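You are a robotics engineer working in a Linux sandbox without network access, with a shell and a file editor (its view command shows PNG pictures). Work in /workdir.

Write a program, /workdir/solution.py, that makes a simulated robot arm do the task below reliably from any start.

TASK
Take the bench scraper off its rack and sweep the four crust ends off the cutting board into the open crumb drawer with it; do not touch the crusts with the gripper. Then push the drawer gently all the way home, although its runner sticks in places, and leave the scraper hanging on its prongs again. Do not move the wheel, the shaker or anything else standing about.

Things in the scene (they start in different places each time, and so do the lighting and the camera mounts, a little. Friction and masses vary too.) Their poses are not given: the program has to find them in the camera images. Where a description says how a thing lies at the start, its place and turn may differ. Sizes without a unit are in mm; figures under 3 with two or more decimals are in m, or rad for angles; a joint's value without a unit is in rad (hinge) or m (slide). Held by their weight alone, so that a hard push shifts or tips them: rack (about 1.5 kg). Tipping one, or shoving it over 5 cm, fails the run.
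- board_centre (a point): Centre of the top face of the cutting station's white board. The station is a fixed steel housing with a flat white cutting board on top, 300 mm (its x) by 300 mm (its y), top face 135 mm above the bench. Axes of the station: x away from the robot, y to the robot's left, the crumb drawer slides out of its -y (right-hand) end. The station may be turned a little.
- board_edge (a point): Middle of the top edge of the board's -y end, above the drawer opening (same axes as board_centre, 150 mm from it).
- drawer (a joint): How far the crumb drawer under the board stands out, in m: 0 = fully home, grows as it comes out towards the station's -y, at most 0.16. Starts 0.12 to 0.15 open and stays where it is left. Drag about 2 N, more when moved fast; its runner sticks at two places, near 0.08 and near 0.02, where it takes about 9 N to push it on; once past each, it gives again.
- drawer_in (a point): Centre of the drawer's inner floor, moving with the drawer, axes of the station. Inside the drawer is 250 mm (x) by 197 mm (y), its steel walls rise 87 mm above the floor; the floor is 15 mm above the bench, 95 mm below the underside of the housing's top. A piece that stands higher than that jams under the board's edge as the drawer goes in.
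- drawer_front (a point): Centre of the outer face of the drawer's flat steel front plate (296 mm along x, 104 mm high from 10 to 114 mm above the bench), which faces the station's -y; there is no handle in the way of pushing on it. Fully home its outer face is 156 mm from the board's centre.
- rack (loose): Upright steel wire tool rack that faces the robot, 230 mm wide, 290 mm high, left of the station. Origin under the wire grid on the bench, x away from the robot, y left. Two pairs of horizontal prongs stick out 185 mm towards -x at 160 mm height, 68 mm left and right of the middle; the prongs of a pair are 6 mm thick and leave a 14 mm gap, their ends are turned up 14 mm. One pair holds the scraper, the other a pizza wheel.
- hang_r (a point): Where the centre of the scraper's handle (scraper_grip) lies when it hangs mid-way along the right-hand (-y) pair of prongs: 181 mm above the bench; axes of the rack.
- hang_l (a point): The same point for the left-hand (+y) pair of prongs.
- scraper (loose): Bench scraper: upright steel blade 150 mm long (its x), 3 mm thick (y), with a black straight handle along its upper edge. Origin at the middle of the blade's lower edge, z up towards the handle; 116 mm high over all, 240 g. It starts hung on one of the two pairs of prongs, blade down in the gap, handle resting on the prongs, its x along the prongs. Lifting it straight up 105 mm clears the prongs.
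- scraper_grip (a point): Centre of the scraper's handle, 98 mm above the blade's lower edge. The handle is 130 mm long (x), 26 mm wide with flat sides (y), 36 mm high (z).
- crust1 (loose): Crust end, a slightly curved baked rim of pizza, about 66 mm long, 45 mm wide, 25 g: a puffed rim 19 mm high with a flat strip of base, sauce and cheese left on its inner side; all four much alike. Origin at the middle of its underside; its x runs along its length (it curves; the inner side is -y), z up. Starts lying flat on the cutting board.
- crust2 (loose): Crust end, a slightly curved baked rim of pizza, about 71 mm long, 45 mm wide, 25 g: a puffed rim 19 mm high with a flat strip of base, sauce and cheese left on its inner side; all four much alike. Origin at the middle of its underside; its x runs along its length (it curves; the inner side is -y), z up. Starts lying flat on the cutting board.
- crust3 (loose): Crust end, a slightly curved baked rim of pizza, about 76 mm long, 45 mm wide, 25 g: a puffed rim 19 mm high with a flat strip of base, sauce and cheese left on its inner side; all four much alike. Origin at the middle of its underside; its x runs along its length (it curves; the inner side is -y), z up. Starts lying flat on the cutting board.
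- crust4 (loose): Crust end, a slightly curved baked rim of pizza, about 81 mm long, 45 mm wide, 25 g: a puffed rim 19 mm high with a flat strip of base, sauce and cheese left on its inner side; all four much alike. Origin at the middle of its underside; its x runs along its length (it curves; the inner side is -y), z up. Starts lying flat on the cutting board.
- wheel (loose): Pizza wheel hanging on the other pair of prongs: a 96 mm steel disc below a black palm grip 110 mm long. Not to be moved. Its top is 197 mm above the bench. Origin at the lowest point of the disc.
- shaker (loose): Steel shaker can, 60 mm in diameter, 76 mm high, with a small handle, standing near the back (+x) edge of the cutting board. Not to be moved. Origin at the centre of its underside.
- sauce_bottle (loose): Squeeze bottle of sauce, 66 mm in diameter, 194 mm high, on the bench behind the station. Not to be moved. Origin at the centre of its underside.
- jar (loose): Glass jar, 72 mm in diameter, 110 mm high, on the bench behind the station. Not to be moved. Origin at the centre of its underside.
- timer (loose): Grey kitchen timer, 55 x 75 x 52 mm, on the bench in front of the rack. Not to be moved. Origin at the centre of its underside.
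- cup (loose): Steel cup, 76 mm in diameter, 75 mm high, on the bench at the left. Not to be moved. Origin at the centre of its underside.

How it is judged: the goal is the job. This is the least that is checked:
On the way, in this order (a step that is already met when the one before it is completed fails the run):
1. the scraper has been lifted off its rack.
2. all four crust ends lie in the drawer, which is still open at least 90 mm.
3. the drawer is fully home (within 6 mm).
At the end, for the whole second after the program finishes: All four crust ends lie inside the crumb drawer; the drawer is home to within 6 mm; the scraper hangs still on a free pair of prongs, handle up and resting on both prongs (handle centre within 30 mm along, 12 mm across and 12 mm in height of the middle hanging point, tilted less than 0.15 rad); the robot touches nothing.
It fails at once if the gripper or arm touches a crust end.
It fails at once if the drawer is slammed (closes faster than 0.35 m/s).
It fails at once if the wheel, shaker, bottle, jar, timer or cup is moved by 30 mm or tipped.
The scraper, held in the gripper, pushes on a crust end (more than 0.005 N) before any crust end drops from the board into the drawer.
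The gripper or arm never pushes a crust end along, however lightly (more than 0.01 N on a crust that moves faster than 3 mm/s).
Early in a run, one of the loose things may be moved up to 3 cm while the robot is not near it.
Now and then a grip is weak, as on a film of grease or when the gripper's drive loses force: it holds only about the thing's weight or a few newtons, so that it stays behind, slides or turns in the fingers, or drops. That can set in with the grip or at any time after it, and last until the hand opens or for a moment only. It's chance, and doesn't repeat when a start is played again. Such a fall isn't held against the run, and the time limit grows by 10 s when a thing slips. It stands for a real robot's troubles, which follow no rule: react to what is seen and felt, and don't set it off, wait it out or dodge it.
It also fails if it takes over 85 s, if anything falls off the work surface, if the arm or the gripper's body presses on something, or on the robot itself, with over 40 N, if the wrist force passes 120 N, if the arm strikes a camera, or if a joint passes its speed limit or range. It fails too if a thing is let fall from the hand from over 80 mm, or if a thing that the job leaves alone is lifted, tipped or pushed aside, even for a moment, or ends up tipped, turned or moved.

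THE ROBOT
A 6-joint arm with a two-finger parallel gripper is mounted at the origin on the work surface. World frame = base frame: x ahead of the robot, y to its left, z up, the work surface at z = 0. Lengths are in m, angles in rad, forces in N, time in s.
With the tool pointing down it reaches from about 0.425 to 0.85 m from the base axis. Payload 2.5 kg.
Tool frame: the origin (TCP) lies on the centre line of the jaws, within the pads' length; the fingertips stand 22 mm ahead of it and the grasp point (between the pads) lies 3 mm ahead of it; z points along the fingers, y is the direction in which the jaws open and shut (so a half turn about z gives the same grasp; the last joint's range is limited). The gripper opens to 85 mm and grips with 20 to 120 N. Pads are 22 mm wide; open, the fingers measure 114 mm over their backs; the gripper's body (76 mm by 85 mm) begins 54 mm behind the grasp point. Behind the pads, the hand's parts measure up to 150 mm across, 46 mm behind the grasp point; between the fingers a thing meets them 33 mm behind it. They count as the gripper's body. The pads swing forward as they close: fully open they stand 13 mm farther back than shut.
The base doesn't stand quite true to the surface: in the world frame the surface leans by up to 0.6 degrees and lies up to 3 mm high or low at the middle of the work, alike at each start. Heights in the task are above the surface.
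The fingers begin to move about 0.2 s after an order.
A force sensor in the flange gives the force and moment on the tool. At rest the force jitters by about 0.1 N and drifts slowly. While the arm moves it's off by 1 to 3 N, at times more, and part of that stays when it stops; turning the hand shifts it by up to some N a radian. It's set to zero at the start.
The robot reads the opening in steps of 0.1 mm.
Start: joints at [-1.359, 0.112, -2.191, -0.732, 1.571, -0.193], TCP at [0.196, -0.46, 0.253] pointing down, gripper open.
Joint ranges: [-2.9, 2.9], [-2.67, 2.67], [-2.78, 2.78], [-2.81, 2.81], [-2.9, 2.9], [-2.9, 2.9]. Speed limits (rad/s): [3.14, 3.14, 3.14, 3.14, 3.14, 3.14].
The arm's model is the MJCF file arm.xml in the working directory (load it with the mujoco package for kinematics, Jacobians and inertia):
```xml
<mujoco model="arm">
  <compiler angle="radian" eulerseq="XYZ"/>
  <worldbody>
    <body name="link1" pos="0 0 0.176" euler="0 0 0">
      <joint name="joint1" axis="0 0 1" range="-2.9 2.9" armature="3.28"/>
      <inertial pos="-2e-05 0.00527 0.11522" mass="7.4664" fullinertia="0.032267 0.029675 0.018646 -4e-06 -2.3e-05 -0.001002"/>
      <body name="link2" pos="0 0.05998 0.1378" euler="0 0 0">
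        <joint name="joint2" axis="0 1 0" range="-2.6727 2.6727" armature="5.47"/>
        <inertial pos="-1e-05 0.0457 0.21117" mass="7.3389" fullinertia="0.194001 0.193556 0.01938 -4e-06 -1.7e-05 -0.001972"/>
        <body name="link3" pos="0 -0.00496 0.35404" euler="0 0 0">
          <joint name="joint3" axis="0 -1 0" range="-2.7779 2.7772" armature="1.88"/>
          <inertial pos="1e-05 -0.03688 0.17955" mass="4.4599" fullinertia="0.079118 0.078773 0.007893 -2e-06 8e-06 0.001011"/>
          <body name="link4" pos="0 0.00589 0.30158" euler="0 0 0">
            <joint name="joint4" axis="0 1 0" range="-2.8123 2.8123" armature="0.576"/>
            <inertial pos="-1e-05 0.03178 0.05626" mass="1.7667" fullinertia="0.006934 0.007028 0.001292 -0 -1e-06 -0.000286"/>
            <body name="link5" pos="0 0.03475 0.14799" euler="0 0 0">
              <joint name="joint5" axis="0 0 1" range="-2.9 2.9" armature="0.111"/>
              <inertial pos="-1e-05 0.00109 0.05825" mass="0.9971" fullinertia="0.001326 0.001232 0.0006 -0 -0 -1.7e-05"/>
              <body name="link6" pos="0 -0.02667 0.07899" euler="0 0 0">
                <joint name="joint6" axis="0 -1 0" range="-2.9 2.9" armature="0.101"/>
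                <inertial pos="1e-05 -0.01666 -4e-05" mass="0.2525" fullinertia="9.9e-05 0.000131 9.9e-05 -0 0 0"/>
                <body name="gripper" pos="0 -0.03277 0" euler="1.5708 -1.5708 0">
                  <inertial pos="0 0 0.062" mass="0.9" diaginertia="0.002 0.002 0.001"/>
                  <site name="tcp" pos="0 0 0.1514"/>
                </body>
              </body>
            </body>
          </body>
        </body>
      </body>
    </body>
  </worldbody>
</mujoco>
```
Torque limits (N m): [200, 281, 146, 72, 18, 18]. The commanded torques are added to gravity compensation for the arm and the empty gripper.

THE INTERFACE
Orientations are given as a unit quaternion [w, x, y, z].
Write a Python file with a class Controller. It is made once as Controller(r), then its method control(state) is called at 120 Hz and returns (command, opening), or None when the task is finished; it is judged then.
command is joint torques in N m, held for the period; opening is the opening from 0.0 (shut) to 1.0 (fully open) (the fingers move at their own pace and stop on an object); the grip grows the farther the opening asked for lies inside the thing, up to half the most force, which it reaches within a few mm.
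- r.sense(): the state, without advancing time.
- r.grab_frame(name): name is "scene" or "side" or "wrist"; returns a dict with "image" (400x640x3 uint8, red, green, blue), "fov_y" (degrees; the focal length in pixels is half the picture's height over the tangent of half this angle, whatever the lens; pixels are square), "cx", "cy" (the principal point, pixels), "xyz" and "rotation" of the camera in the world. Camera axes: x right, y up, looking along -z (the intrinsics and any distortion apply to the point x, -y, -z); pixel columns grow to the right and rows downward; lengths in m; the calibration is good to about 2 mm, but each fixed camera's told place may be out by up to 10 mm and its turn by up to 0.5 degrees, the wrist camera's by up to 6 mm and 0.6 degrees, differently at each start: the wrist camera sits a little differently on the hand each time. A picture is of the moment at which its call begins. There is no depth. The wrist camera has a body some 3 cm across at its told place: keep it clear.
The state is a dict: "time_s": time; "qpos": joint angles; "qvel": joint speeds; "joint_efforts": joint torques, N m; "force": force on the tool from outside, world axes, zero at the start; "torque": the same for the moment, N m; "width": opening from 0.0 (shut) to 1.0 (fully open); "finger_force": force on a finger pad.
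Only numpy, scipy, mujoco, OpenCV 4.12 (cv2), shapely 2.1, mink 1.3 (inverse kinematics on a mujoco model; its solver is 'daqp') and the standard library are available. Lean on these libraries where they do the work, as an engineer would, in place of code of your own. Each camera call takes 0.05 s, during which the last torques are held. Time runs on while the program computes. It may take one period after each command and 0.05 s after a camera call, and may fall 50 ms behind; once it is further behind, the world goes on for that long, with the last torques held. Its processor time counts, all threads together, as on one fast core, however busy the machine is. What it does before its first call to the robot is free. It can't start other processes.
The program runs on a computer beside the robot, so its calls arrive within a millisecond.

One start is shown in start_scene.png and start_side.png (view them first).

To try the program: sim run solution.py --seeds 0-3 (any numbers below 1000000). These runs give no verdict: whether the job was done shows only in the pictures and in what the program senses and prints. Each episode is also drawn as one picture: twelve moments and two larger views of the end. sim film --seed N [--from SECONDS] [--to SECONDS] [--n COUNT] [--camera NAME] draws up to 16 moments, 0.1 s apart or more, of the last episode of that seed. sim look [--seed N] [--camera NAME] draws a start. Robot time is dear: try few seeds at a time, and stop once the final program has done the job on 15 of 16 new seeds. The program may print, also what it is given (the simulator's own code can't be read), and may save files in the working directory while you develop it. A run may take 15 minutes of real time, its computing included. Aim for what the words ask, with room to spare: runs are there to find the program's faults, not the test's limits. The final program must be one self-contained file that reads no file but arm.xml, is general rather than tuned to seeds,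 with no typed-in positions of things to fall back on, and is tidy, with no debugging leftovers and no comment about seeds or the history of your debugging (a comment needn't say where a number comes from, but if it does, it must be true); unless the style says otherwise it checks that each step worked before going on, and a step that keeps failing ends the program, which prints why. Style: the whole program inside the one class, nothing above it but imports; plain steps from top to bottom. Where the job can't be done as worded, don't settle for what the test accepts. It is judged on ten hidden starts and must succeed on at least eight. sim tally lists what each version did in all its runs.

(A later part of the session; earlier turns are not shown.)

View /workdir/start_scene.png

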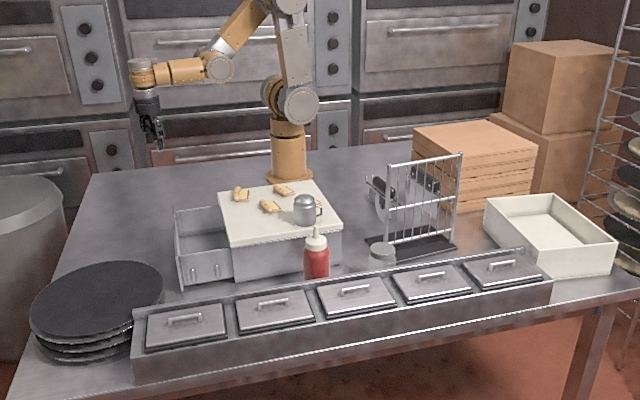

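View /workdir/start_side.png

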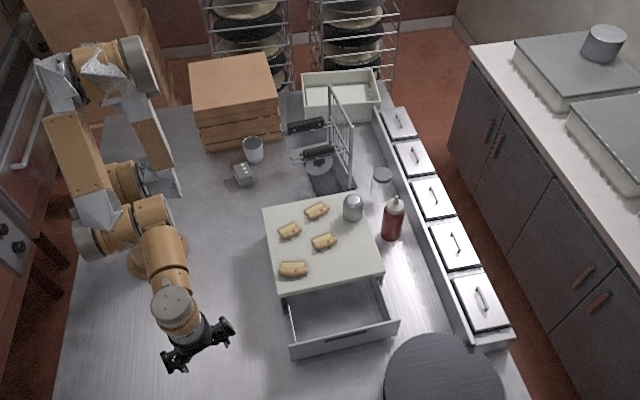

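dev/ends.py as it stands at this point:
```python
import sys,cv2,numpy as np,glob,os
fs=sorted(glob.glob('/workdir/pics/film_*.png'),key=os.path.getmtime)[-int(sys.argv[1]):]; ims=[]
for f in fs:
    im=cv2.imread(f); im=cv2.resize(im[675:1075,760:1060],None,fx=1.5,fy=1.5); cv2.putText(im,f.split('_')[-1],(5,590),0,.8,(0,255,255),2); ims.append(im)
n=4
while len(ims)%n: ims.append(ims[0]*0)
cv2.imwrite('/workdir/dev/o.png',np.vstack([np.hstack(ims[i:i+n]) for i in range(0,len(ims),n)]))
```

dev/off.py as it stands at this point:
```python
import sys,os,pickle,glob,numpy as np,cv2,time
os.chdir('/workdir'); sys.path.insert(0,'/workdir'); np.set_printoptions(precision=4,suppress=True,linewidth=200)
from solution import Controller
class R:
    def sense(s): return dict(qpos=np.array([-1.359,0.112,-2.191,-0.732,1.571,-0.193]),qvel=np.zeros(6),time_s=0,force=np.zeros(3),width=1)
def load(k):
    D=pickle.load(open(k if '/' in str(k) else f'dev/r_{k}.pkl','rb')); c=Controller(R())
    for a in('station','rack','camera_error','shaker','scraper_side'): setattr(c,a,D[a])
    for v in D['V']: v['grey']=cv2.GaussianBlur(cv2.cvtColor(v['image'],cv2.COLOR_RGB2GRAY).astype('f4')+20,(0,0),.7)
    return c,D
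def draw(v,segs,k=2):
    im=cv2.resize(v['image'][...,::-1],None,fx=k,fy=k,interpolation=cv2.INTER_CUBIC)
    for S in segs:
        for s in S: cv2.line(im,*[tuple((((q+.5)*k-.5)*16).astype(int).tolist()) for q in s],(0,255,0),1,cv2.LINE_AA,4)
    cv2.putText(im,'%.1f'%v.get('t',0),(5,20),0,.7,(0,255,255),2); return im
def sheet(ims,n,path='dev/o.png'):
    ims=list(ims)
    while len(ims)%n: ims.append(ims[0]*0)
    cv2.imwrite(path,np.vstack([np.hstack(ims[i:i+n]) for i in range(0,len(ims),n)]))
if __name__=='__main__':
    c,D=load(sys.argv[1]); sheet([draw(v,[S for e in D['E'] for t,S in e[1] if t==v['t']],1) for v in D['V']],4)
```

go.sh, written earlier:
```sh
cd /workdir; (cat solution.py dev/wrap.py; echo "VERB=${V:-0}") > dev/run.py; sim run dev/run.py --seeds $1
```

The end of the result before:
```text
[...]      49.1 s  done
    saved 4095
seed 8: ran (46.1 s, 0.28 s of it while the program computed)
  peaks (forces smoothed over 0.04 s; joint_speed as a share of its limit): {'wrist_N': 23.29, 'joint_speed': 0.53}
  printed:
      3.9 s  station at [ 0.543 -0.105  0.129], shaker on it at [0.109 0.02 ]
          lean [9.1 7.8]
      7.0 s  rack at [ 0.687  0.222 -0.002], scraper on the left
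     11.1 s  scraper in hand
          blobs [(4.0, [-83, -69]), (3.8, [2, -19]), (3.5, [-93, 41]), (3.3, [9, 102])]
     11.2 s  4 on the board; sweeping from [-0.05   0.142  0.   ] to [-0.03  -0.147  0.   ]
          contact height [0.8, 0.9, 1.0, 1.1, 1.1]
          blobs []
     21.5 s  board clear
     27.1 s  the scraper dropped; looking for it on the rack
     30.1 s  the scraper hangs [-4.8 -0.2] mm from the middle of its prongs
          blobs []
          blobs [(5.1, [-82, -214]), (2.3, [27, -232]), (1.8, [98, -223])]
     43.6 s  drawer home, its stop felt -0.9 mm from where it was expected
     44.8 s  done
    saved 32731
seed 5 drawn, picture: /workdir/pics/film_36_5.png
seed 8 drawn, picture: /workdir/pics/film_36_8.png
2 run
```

```bash
cd /workdir; sim run solution.py --seeds 1000-1003 | grep -v drawn; sim run solution.py --seeds 1004-1007 | grep -v drawn; python dev/ends.py 8
```

View /workdir/dev/o.png

```text
seed 1000: ran (46.68 s, 0.31 s of it while the program computed)
  peaks (forces smoothed over 0.04 s; joint_speed as a share of its limit): {'wrist_N': 18.97, 'joint_speed': 0.51}
  printed:
      3.9 s  station at [ 0.546 -0.11   0.129], shaker on it at [0.109 0.03 ]
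      7.0 s  rack at [ 0.676  0.234 -0.002], scraper on the right
     11.1 s  scraper in hand
     11.3 s  4 on the board; sweeping from [-0.045  0.132  0.   ] to [-0.025 -0.147  0.   ]
     21.3 s  board clear
     30.9 s  the scraper hangs [-0.1 -0.1] mm from the middle of its prongs
     44.1 s  drawer home, its stop felt -0.1 mm from where it was expected
     45.4 s  done
seed 1001: ran (47.53 s, 0.31 s of it while the program computed)
  peaks (forces smoothed over 0.04 s; joint_speed as a share of its limit): {'wrist_N': 20.45, 'joint_speed': 0.54}
  printed:
      3.9 s  station at [ 0.503 -0.144  0.128], shaker on it at [ 0.109 -0.014]
      6.9 s  rack at [ 0.622  0.249 -0.004], scraper on the left
     11.0 s  scraper in hand
     11.2 s  4 on the board; sweeping from [-0.04   0.138  0.   ] to [-0.02  -0.147  0.   ]
     21.5 s  board clear
     24.0 s  the rack has been moved
     31.4 s  the scraper hangs [-0.8  0.1] mm from the middle of its prongs
     45.0 s  drawer home, its stop felt -0.5 mm from where it was expected
     46.2 s  done
seed 1002: ran (9.64 s, 0.3 s of it while the program computed)
  peaks (forces smoothed over 0.04 s; joint_speed as a share of its limit): {'wrist_N': 1.6, 'joint_speed': 0.38}
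  printed:
      4.0 s  station at [ 0.559 -0.065  0.123], shaker on it at [ 0.073 -0.014]
      7.1 s  rack at [ 0.647  0.313 -0.015], scraper on the left
      8.3 s  giving up: the scraper is not on its prongs
seed 1003: ran (47.29 s, 0.27 s of it while the program computed)
  peaks (forces smoothed over 0.04 s; joint_speed as a share of its limit): {'wrist_N': 21.11, 'joint_speed': 0.52}
  printed:
      3.9 s  station at [ 0.541 -0.11   0.129], shaker on it at [ 0.117 -0.012]
      6.9 s  rack at [ 0.685  0.294 -0.004], scraper on the left
     11.0 s  scraper in hand
     11.2 s  4 on the board; sweeping from [-0.045  0.126  0.   ] to [-0.025 -0.147  0.   ]
     21.4 s  board clear
     31.4 s  the scraper hangs [0.5 0.2] mm from the middle of its prongs
     44.8 s  drawer home, its stop felt 1.0 mm from where it was expected
     46.0 s  done
4 run
seed 1004: ran (47.09 s, 0.28 s of it while the program computed)
  peaks (forces smoothed over 0.04 s; joint_speed as a share of its limit): {'wrist_N': 20.69, 'joint_speed': 0.52}
  printed:
      3.9 s  station at [ 0.528 -0.114  0.129], shaker on it at [0.111 0.03 ]
      7.0 s  rack at [ 0.676  0.307 -0.002], scraper on the right
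     11.1 s  scraper in hand
     11.2 s  4 on the board; sweeping from [-0.03  0.14  0.  ] to [-0.03  -0.147  0.   ]
     21.4 s  board clear
     31.1 s  the scraper hangs [0.5 0.1] mm from the middle of its prongs
     44.6 s  drawer home, its stop felt -0.1 mm from where it was expected
     45.8 s  done
seed 1005: ran (47.47 s, 0.31 s of it while the program computed)
  peaks (forces smoothed over 0.04 s; joint_speed as a share of its limit): {'wrist_N': 20.75, 'joint_speed': 0.52}
  printed:
      3.9 s  station at [ 0.509 -0.07   0.13 ], shaker on it at [ 0.111 -0.016]
      7.0 s  rack at [ 0.659  0.295 -0.002], scraper on the left
     11.1 s  scraper in hand
     11.2 s  the shaker has been moved
     11.2 s  4 on the board; sweeping from [-0.045  0.144  0.   ] to [-0.045 -0.147  0.   ]
     21.6 s  board clear
     31.5 s  the scraper hangs [0.1 0.2] mm from the middle of its prongs
     44.9 s  drawer home, its stop felt 0.0 mm from where it was expected
     46.2 s  done
seed 1006: ran (46.75 s, 0.29 s of it while the program computed)
  peaks (forces smoothed over 0.04 s; joint_speed as a share of its limit): {'wrist_N': 20.45, 'joint_speed': 0.52}
  printed:
      3.9 s  station at [ 0.531 -0.121  0.129], shaker on it at [0.111 0.032]
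      6.9 s  rack at [ 0.674  0.23  -0.005], scraper on the right
     11.0 s  scraper in hand
     11.2 s  4 on the board; sweeping from [-0.04  0.13  0.  ] to [-0.02  -0.147  0.   ]
     21.3 s  board clear
     30.9 s  the scraper hangs [ 2.1 -0.1] mm from the middle of its prongs
     44.2 s  drawer home, its stop felt -0.2 mm from where it was expected
     45.5 s  done
seed 1007: ran (46.88 s, 0.4 s of it while the program computed)
  peaks (forces smoothed over 0.04 s; joint_speed as a share of its limit): {'wrist_N': 20.23, 'joint_speed': 0.52}
  printed:
      3.9 s  station at [ 0.534 -0.109  0.13 ], shaker on it at [0.107 0.098]
      7.0 s  rack at [ 0.679  0.258 -0.005], scraper on the right
     11.1 s  scraper in hand
     11.2 s  4 on the board; sweeping from [-0.04   0.132  0.   ] to [-0.04  -0.147  0.   ]
     21.4 s  the shaker has been moved
     21.4 s  board clear
     23.6 s  the rack has been moved
     31.0 s  the scraper hangs [1.2 1.5] mm from the middle of its prongs
     44.4 s  drawer home, its stop felt 0.4 mm from where it was expected
     45.6 s  done
4 run
```

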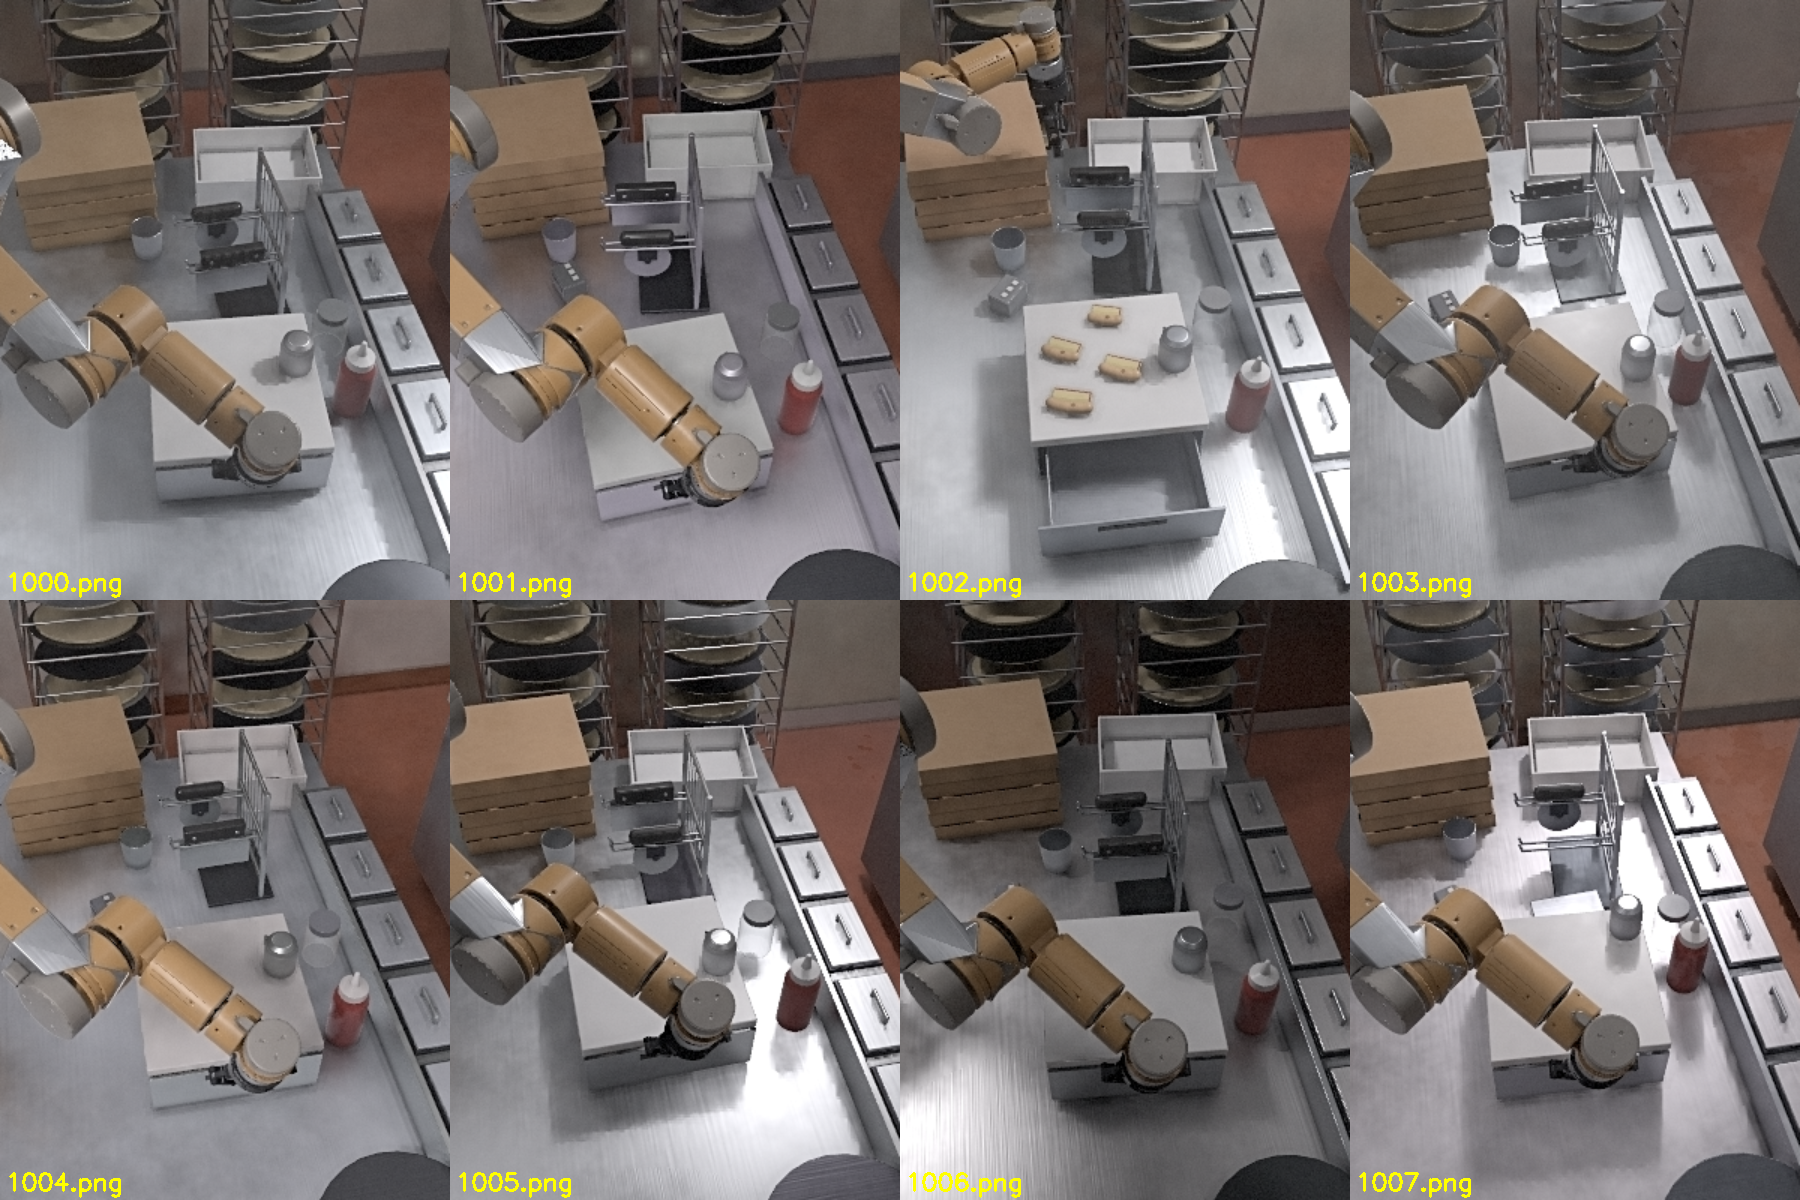

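```bash
cd /workdir; V=1 bash dev/go.sh 1001,1002,1005,1007 | grep -v "drawn\|blobs"
```

```text
seed 1001: ran (47.87 s, 0.28 s of it while the program computed)
  peaks (forces smoothed over 0.04 s; joint_speed as a share of its limit): {'wrist_N': 21.17, 'joint_speed': 0.54}
  printed:
          fit t=3.8 q=0.86 cpu=0.04 [-1.7, 1.3, 1.6, 9.2, 4.1, -2.5, 6.3, -0.3, -6.5, 3.7, -5.9, -9.7]
          fit t=3.8 q=0.99 cpu=0.01 [-2.6, -0.9, 0.6, -4.7, -0.1, -0.8]
      3.8 s  station at [ 0.503 -0.144  0.128], shaker on it at [ 0.109 -0.014]
          lean [5.9 3.7]
          fit t=5.5 q=0.50 cpu=0.02 [2.3, 2.1, 20.6, -3.2, 1.3]
          fit t=6.9 q=0.55 cpu=0.02 [0.5, -0.2, 1.1, -3.7, 1.1]
      6.9 s  rack at [ 0.622  0.249 -0.004], scraper on the left
          fit t=8.1 q=0.51 cpu=0.03 [-0.1, -0.1, 1.6, -3.6, 0.3]
          fit t=8.1 q=0.59 cpu=0.01 [-0.3, 0.8, -0.4]
          fit t=11.0 q=0.84 cpu=0.01 [-0.7, -1.7, 0.2, -7.1]
     11.0 s  scraper in hand
     11.2 s  4 on the board; sweeping from [-0.04   0.138  0.   ] to [-0.02  -0.147  0.   ]
          fit t=14.1 q=0.93 cpu=0.01 [-0.3, 0.3, 0.2, -3.4]
          contact height [-1.0, -1.1, -1.4, -1.6, -1.7]
          fit t=21.4 q=0.87 cpu=0.01 [-0.5, 0.2, 0.1, -6.3]
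     21.5 s  board clear
          fit t=24.0 q=0.93 cpu=0.01 [-0.7, -0.1, -0.0, -4.7]
          fit t=24.0 q=0.57 cpu=0.02 [-0.6, -1.9, -7.2, 0.5, 0.0]
     24.0 s  the rack has been moved
          fit t=31.8 q=0.45 cpu=0.03 [1.1, -5.7, -4.6, -0.5, -0.5]
          fit t=31.8 q=0.88 cpu=0.01 [-0.4, 0.2, 0.1]
     31.8 s  the scraper hangs [-0.4  0.2] mm from the middle of its prongs
     45.3 s  drawer home, its stop felt -0.5 mm from where it was expected
     46.6 s  done
    saved 59181
seed 1002: ran (37.63 s, 1.1 s of it while the program computed)
  peaks (forces smoothed over 0.04 s; joint_speed as a share of its limit): {'wrist_N': 69.1, 'joint_speed': 0.46}
  printed:
          fit t=3.9 q=0.61 cpu=0.05 [3.9, 1.8, -4.7, -3.6, 17.2, -3.6, -1.1, 2.8, -11.4, -8.1, -3.0, -26.0]
          fit t=3.9 q=0.57 cpu=0.01 [-1.1, 6.0, -11.4, -1.4, 0.8, -2.7]
      3.9 s  station at [ 0.559 -0.065  0.124], shaker on it at [ 0.073 -0.012]
          lean [ 3.1 -8. ]
          fit t=5.7 q=0.49 cpu=0.03 [-1.9, -1.5, -38.7, 4.6, -0.5]
          fit t=7.1 q=0.40 cpu=0.03 [-0.8, -2.9, -42.8, 7.9, 1.0]
      7.1 s  rack at [ 0.647  0.313 -0.014], scraper on the left
          fit t=8.2 q=0.51 cpu=0.03 [-0.9, 1.9, 4.5, 2.6, 2.8]
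          fit t=8.2 q=0.84 cpu=0.01 [-0.2, -1.0, 0.2]
          fit t=11.2 q=0.39 cpu=0.01 [-0.6, 0.9, 0.5, 1.4]
          fit t=11.2 q=0.43 cpu=0.01 [0.2, 2.6, -0.6, -0.4]
     11.2 s  scraper in hand
     11.4 s  4 on the board; sweeping from [-0.09   0.129  0.3  ] to [-0.05  -0.147  0.   ]
          fit t=14.4 q=0.38 cpu=0.01 [0.2, -0.2, 0.1, -2.9]
          fit t=14.4 q=0.87 cpu=0.01 [-0.0, 0.4, 0.9, 3.6]
          t=14.4 grip: handle dx -4.0 dz 12.4 pitch 2.1 deg ff 60
          contact height [-4.4, -5.1, -6.2, -8.1, -9.2]
          fit t=22.1 q=0.38 cpu=0.01 [0.9, -1.1, 0.4, -3.2]
          fit t=22.1 q=0.93 cpu=0.01 [0.7, -0.9, 1.1, 4.7]
          t=22.1 grip: handle dx -3.3 dz 11.1 pitch 2.0 deg ff 61
     22.1 s  the scraper slipped; gripping it again
          fit t=24.9 q=0.50 cpu=0.01 [2.1, -0.1, 0.7, -0.6]
          fit t=24.9 q=0.87 cpu=0.01 [0.1, -0.3, 1.1, 1.4]
          t=24.9 grip: handle dx 2.1 dz 5.7 pitch -0.1 deg ff 60
     25.2 s  board clear
          fit t=27.7 q=0.62 cpu=0.01 [0.2, 5.0, 1.1, -1.7]
          fit t=27.7 q=0.36 cpu=0.01 [0.5, -0.3, 0.4, 4.1]
          t=27.7 grip: handle dx 0.2 dz 5.0 pitch 0.1 deg ff 60
          fit t=27.7 q=0.58 cpu=0.02 [1.6, -2.6, -3.8, -0.1, 0.0]
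     27.7 s  the rack has been moved
     29.4 s  the blade missed the gap
          fit t=30.5 q=0.73 cpu=0.02 [1.8, 4.3, 1.2, 10.3]
          fit t=30.5 q=0.32 cpu=0.01 [0.3, 0.9, 0.1, 0.2]
          t=30.5 grip: handle dx 1.8 dz 4.3 pitch -0.6 deg ff 60
          fit t=30.5 q=0.50 cpu=0.02 [0.7, -0.6, -5.0, -1.3, 0.0]
     32.3 s  the blade missed the gap
          fit t=33.3 q=0.40 cpu=0.01 [0.1, -0.4, 0.5, -6.9]
          fit t=33.3 q=0.41 cpu=0.01 [-0.5, -2.9, 0.7, -6.7]
          fit t=33.3 q=0.42 cpu=0.02 [-0.8, 1.3, 33.0, 0.6, 0.0]
     35.4 s  the blade missed the gap
     36.3 s  giving up: the blade does not go in between the prongs
    saved 73268
seed 1005: ran (47.34 s, 0.17 s of it while the program computed)
  peaks (forces smoothed over 0.04 s; joint_speed as a share of its limit): {'wrist_N': 21.12, 'joint_speed': 0.52}
  printed:
          fit t=3.9 q=0.92 cpu=0.05 [-0.4, -2.3, -4.1, -5.0, -3.7, 1.2, -3.7, -2.6, -5.4, 4.8, -7.6, -15.2]
          fit t=3.9 q=0.90 cpu=0.01 [0.8, -4.1, 4.4, -5.0, -0.9, 1.0]
      3.9 s  station at [ 0.509 -0.07   0.13 ], shaker on it at [ 0.111 -0.016]
          lean [7.6 4.9]
          fit t=5.5 q=0.63 cpu=0.02 [-2.1, 2.0, 6.9, 1.5, 0.9]
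          fit t=6.8 q=0.57 cpu=0.02 [0.0, 0.4, 0.5, 0.8, 1.0]
      6.8 s  rack at [ 0.659  0.295 -0.002], scraper on the left
          fit t=8.0 q=0.46 cpu=0.02 [0.1, -0.5, 3.3, 0.9, 1.0]
          fit t=8.0 q=0.69 cpu=0.01 [0.0, 0.4, -0.6]
          fit t=10.9 q=0.93 cpu=0.01 [-0.6, -2.5, 0.3, -5.0]
     10.9 s  scraper in hand
     11.1 s  the shaker has been moved
     11.1 s  4 on the board; sweeping from [-0.045  0.144  0.   ] to [-0.045 -0.147  0.   ]
          fit t=14.0 q=0.95 cpu=0.01 [-0.5, -0.2, 0.1, -0.9]
          contact height [-0.2, -0.4, -0.5, -0.7, -0.8]
          fit t=21.3 q=0.93 cpu=0.01 [-0.4, -0.2, 0.1, 0.8]
     21.4 s  board clear
          fit t=23.9 q=0.95 cpu=0.01 [-0.8, -1.1, 0.2, -10.8]
          fit t=23.9 q=0.60 cpu=0.01 [-0.7, -0.8, -4.4, 1.0, 0.0]
          fit t=31.3 q=0.54 cpu=0.02 [-0.1, -0.4, -2.6, 1.2, 0.4]
          fit t=31.3 q=0.77 cpu=0.01 [0.5, 0.3, -0.4]
     31.3 s  the scraper hangs [0.5 0.3] mm from the middle of its prongs
     44.8 s  drawer home, its stop felt 0.0 mm from where it was expected
     46.0 s  done
    saved 31700
seed 1007: ran (47.08 s, 0.62 s of it while the program computed)
  peaks (forces smoothed over 0.04 s; joint_speed as a share of its limit): {'wrist_N': 20.91, 'joint_speed': 0.51}
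  printed:
          fit t=3.9 q=0.94 cpu=0.05 [2.8, -4.0, -0.3, -0.4, -4.2, 2.9, -1.7, -4.7, -5.3, 1.0, -3.5, 17.8]
          fit t=3.9 q=0.81 cpu=0.01 [1.0, 2.8, -2.0, 1.1, -3.8, -5.6]
      3.9 s  station at [ 0.534 -0.109  0.13 ], shaker on it at [0.107 0.098]
          lean [3.5 1. ]
          fit t=5.6 q=0.45 cpu=0.03 [7.7, 1.9, -11.4, -8.5, -10.6]
          fit t=6.9 q=0.44 cpu=0.03 [4.0, -5.2, -81.6, 1.9, -10.9]
      6.9 s  rack at [ 0.679  0.258 -0.005], scraper on the right
          fit t=8.1 q=0.48 cpu=0.02 [0.5, 0.7, 4.7, 0.0, -1.3]
          fit t=8.1 q=0.55 cpu=0.01 [-0.7, -0.9, -0.0]
          fit t=11.0 q=0.81 cpu=0.01 [-1.3, -0.1, 0.1, 1.7]
     11.0 s  scraper in hand
     11.2 s  4 on the board; sweeping from [-0.04   0.132  0.   ] to [-0.04  -0.147  0.   ]
          fit t=13.9 q=0.67 cpu=0.01 [0.9, -0.4, 0.3, -3.5]
          fit t=13.9 q=0.29 cpu=0.01 [-1.9, -2.2, 0.1, -10.4]
          contact height [-0.7, -1.1, -1.6, -2.1, -2.4]
          fit t=21.2 q=0.75 cpu=0.01 [-0.4, -0.6, 0.2, -1.4]
          fit t=21.2 q=0.22 cpu=0.01 [-0.3, -0.1, 0.2, -7.2]
     21.5 s  the shaker has been moved
     21.5 s  board clear
          fit t=23.7 q=0.74 cpu=0.01 [-1.1, -0.5, 0.3, -3.3]
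          fit t=23.7 q=0.69 cpu=0.01 [-1.5, 5.5, 0.3, 5.2]
          fit t=23.7 q=0.44 cpu=0.02 [-1.1, -0.2, -1.6, -2.0, 0.0]
          fit t=31.2 q=0.44 cpu=0.04 [3.9, 4.9, -3.8, -2.2, -2.4]
          fit t=31.2 q=0.63 cpu=0.01 [-0.4, -0.7, 0.2]
     31.2 s  the scraper hangs [-2.4  0.3] mm from the middle of its prongs
     44.5 s  drawer home, its stop felt 0.4 mm from where it was expected
     45.8 s  done
    saved 87768
4 run
```

```bash
cd /workdir; cat > dev/t18.py <<'E'
from off import *
def ov(k,idx):
    c,D=load(k); W=[v for v in D['V'] if v['name']=='wrist']
    return [draw(W[i],[S for e in D['E'] for t,S in e[1] if t==W[i]['t']],1) for i in idx]
c,D=load(73268); 
sheet([draw(D['V'][0],[D['E'][1][1][0][1]],1)]+ov(73268,[1,2])+ov(87768,[3,4,5,6,9,10])+ov(59181,[5,9,10]),3)
E
python dev/t18.py; sim film --seed 1007 --from 23 --to 31 --n 4 --camera wrist >/dev/null
```

View /workdir/dev/o.png

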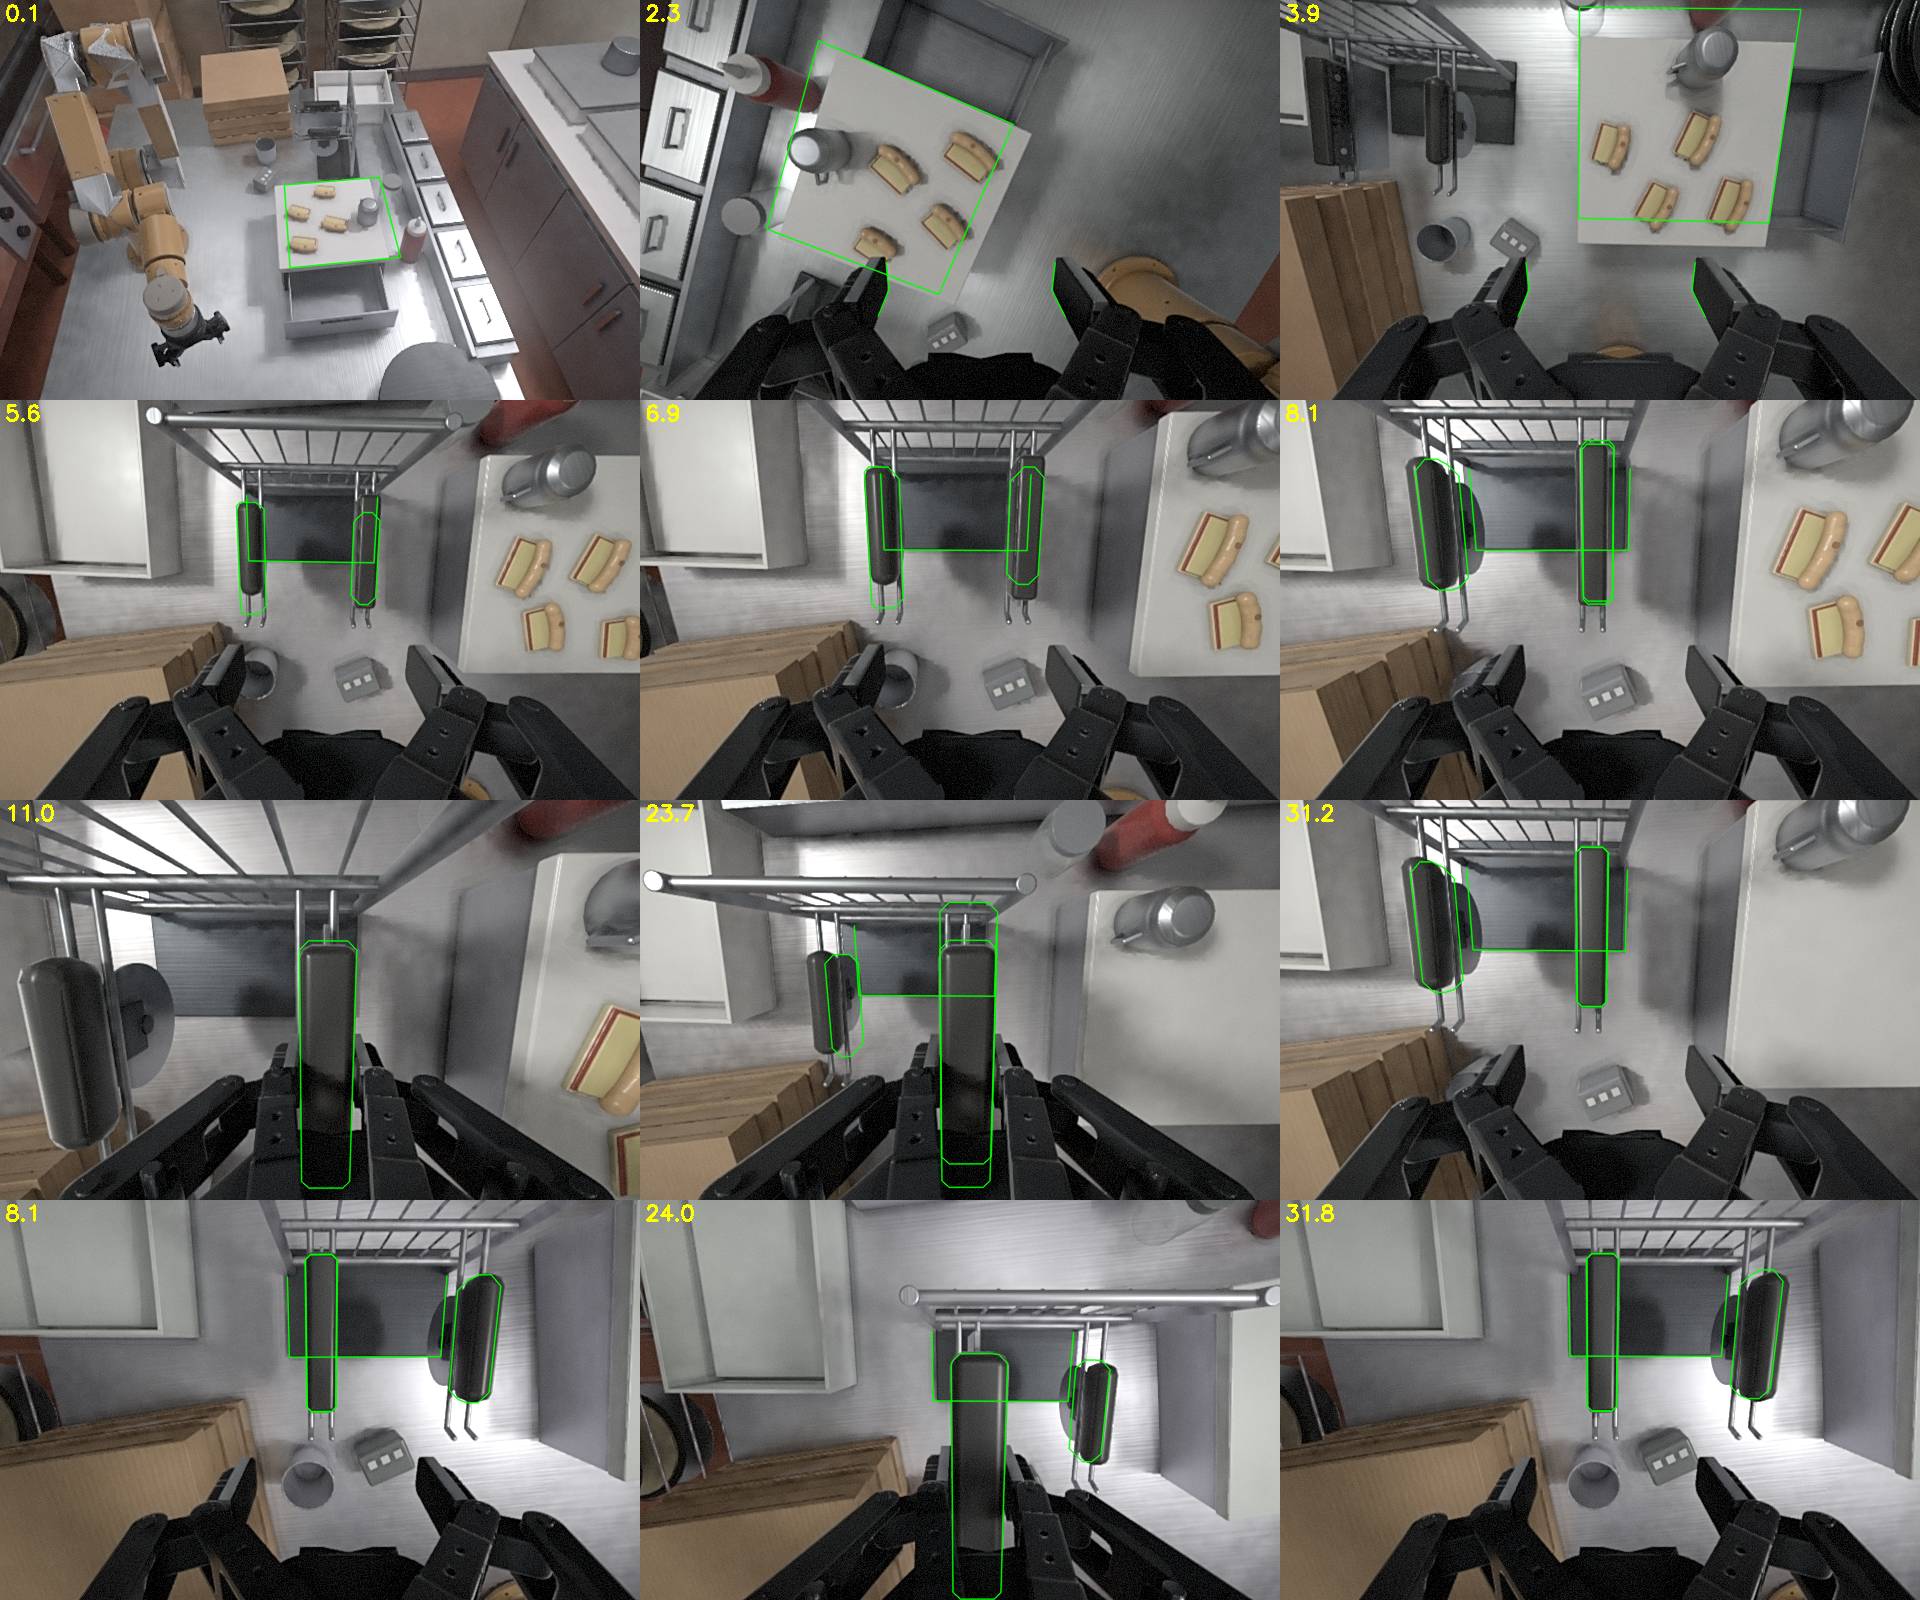

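```bash
cd /workdir; cat > dev/t19.py <<'E'
from off import *
ims=[]
for k,i in ((87768,5),(87768,10),(59181,5),(31700,5)):
    c,D=load(k); v=[v for v in D['V'] if v['name']=='wrist'][i]
    ims.append(draw(v,[S for e in D['E'] if len(e[2])==3 for t,S in e[1] if t==v['t']],5)[50:1200,1400:1800])
for k in (31700,87768):
    c,D=load(k); S=[v for v in D['V'] if v['name']=='side']
    ims.append(cv2.resize(np.vstack([v['image'][150:242,320:416,::-1] for v in S[:3]]),(400,1150),interpolation=cv2.INTER_CUBIC))
    print(c.shaker,[c.find_shaker(v,c.shaker,(.034,.034)) for v in S])
sheet(ims,6)
E
python dev/t19.py; for s in $(seq 24 99); do p=$(sim look --seed $s --camera side | awk '{print $2}'); mv $p dev/side/$s.png; done
```

View /workdir/dev/o.png

```text
[ 0.111 -0.026] [(array([ 0.111, -0.026]), np.float64(0.8540309314578918)), (array([ 0.111, -0.026]), np.float64(0.8476545052357161)), (array([ 0.111, -0.026]), np.float64(0.8494362104576044)), (array([ 0.111, -0.026]), np.float64(0.8465420425349558))]
[0.117 0.098] [(array([0.115, 0.094]), np.float64(0.8335096660281704)), (array([0.115, 0.094]), np.float64(0.8301834565781508)), (array([0.117, 0.098]), np.float64(0.8366508250001399)), (array([0.115, 0.094]), np.float64(0.8270206916983032))]
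```

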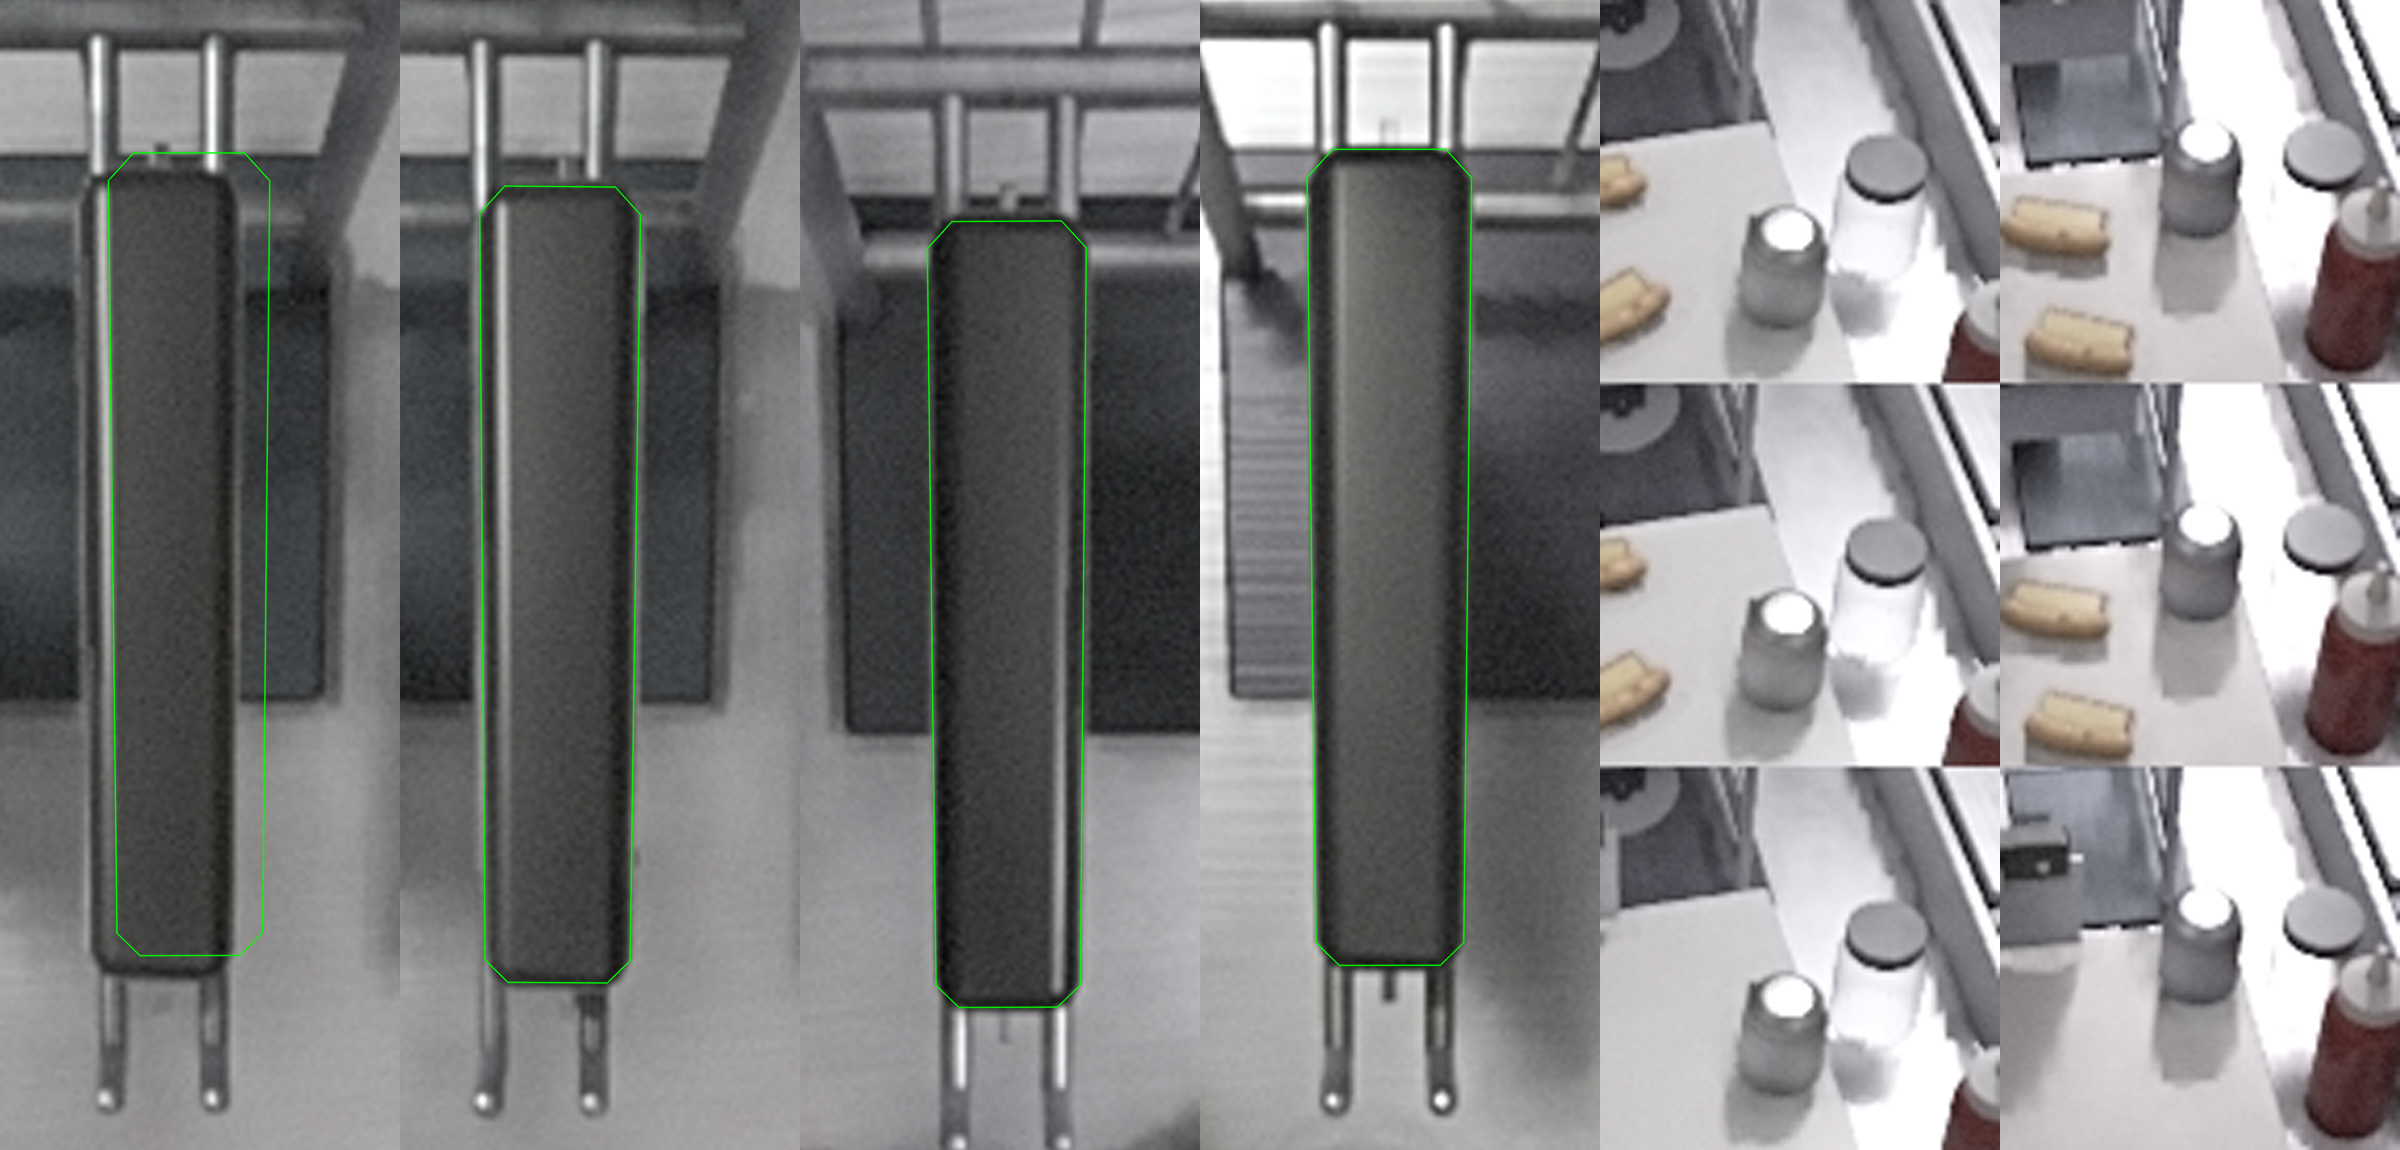

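```bash
cd /workdir; p=$(sim look --seed 1002 --camera side | awk '{print $2}'); mv $p dev/side/1002.png; cat > dev/t20.py <<'E'
from off import *
from multiprocessing import Pool
c,D=load(73268); v0=D['V'][0]; c.camera_error['side']=np.zeros(6)
def srch(view, centre, edges, spread, step, turn, spacing,mode,sat,sig=1.2,dy=.04):
        self=c
        smooth = cv2.GaussianBlur(np.log(view["grey"]), (0, 0), sig)
        gradient = np.dstack([cv2.Sobel(smooth, -1, 1, 0), cv2.Sobel(smooth, -1, 0, 1)])[:view["rows"]]
        shifts = np.stack(np.meshgrid(*[np.arange(-s, s + step / 2, step) for s in spread], 0), -1).reshape(-1, 3)
        best, best_score = None, -np.inf
        for yaw in np.linspace(-turn, turn, 1 + 2 * round(turn / dy)):
            turned = edges @ self.pose(yaw=yaw)[:3, :3].T
            index, ends, normals = self.sample(self.project(view, centre, turned), spacing)
            pixels = self.project(view, centre, shifts[:, None] + (turned[index] * ends).sum(1)).astype(np.float32)
            a = np.tanh(np.einsum("ijk,jk->ij", cv2.remap(gradient, pixels, None, cv2.INTER_LINEAR), normals)/sat)
            scores = abs(a).mean(1) if mode=='abs' else (-a).mean(1) if mode=='bright' else np.maximum(-a,.5*a).mean(1) if mode=='soft' else abs(a@np.eye(len(edges))[index]).sum(1)/len(index)
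            if scores.max() > best_score:
                best, best_score = centre @ self.pose(*shifts[scores.argmax()], yaw=yaw), scores.max()
        return best
cfg=[(.008,12,'abs',.4),(.008,6,'abs',.4),(.008,6,'edge',.4),(.008,6,'soft',.4),(.008,6,'edge',.15),(.005,6,'edge',.25),(.005,6,'soft',.25),(.005,6,'abs',.25)]
def one(f):
    im=cv2.imread(f)[...,::-1].copy(); v=dict(v0,image=im,grey=cv2.GaussianBlur(cv2.cvtColor(im,cv2.COLOR_RGB2GRAY).astype('f4')+20,(0,0),.7))
    mid=c.pose(.6,0,.135); B=c.outline(v,mid,c.box(.15,.15,0)); P=np.array([srch(v,mid,B,(.2,.3),st,.24,sp,m,sat)[:2,3] for st,sp,m,sat in cfg])
    return np.linalg.norm(P-np.median(P,0),axis=1)
fs=sorted(glob.glob('dev/side/*.png')); E=np.array(Pool(4).map(one,fs))
for k,cf in enumerate(cfg): print(cf,[(fs[i][9:-4],int(E[i,k]*1e3)) for i in np.where(E[:,k]>.014)[0]])
E
OMP_NUM_THREADS=1 OPENBLAS_NUM_THREADS=1 python dev/t20.py
```

```text
(0.008, 12, 'abs', 0.4) [('13', 286), ('2', 325), ('62', 127), ('86', 272), ('94', 176)]
(0.008, 6, 'abs', 0.4) [('13', 293), ('93', 320), ('94', 141)]
(0.008, 6, 'edge', 0.4) [('13', 53), ('24', 249), ('37', 326), ('48', 423), ('57', 112), ('71', 356), ('74', 414), ('78', 359), ('89', 138), ('94', 176)]
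(0.008, 6, 'soft', 0.4) [('13', 59), ('86', 113), ('94', 141)]
(0.008, 6, 'edge', 0.15) [('0', 430), ('13', 52), ('2', 325), ('37', 326), ('40', 389), ('48', 157), ('59', 323), ('67', 413), ('71', 350), ('74', 279), ('77', 296), ('78', 353), ('87', 313), ('89', 138), ('91', 160), ('94', 140), ('96', 379)]
(0.005, 6, 'edge', 0.25) [('13', 51), ('37', 326), ('40', 391), ('48', 433), ('57', 369), ('59', 325), ('74', 413), ('78', 310), ('89', 241), ('91', 159), ('94', 141), ('96', 389)]
(0.005, 6, 'soft', 0.25) [('13', 52), ('86', 17), ('94', 142)]
(0.005, 6, 'abs', 0.25) [('13', 290), ('2', 321), ('57', 369), ('94', 142)]
```

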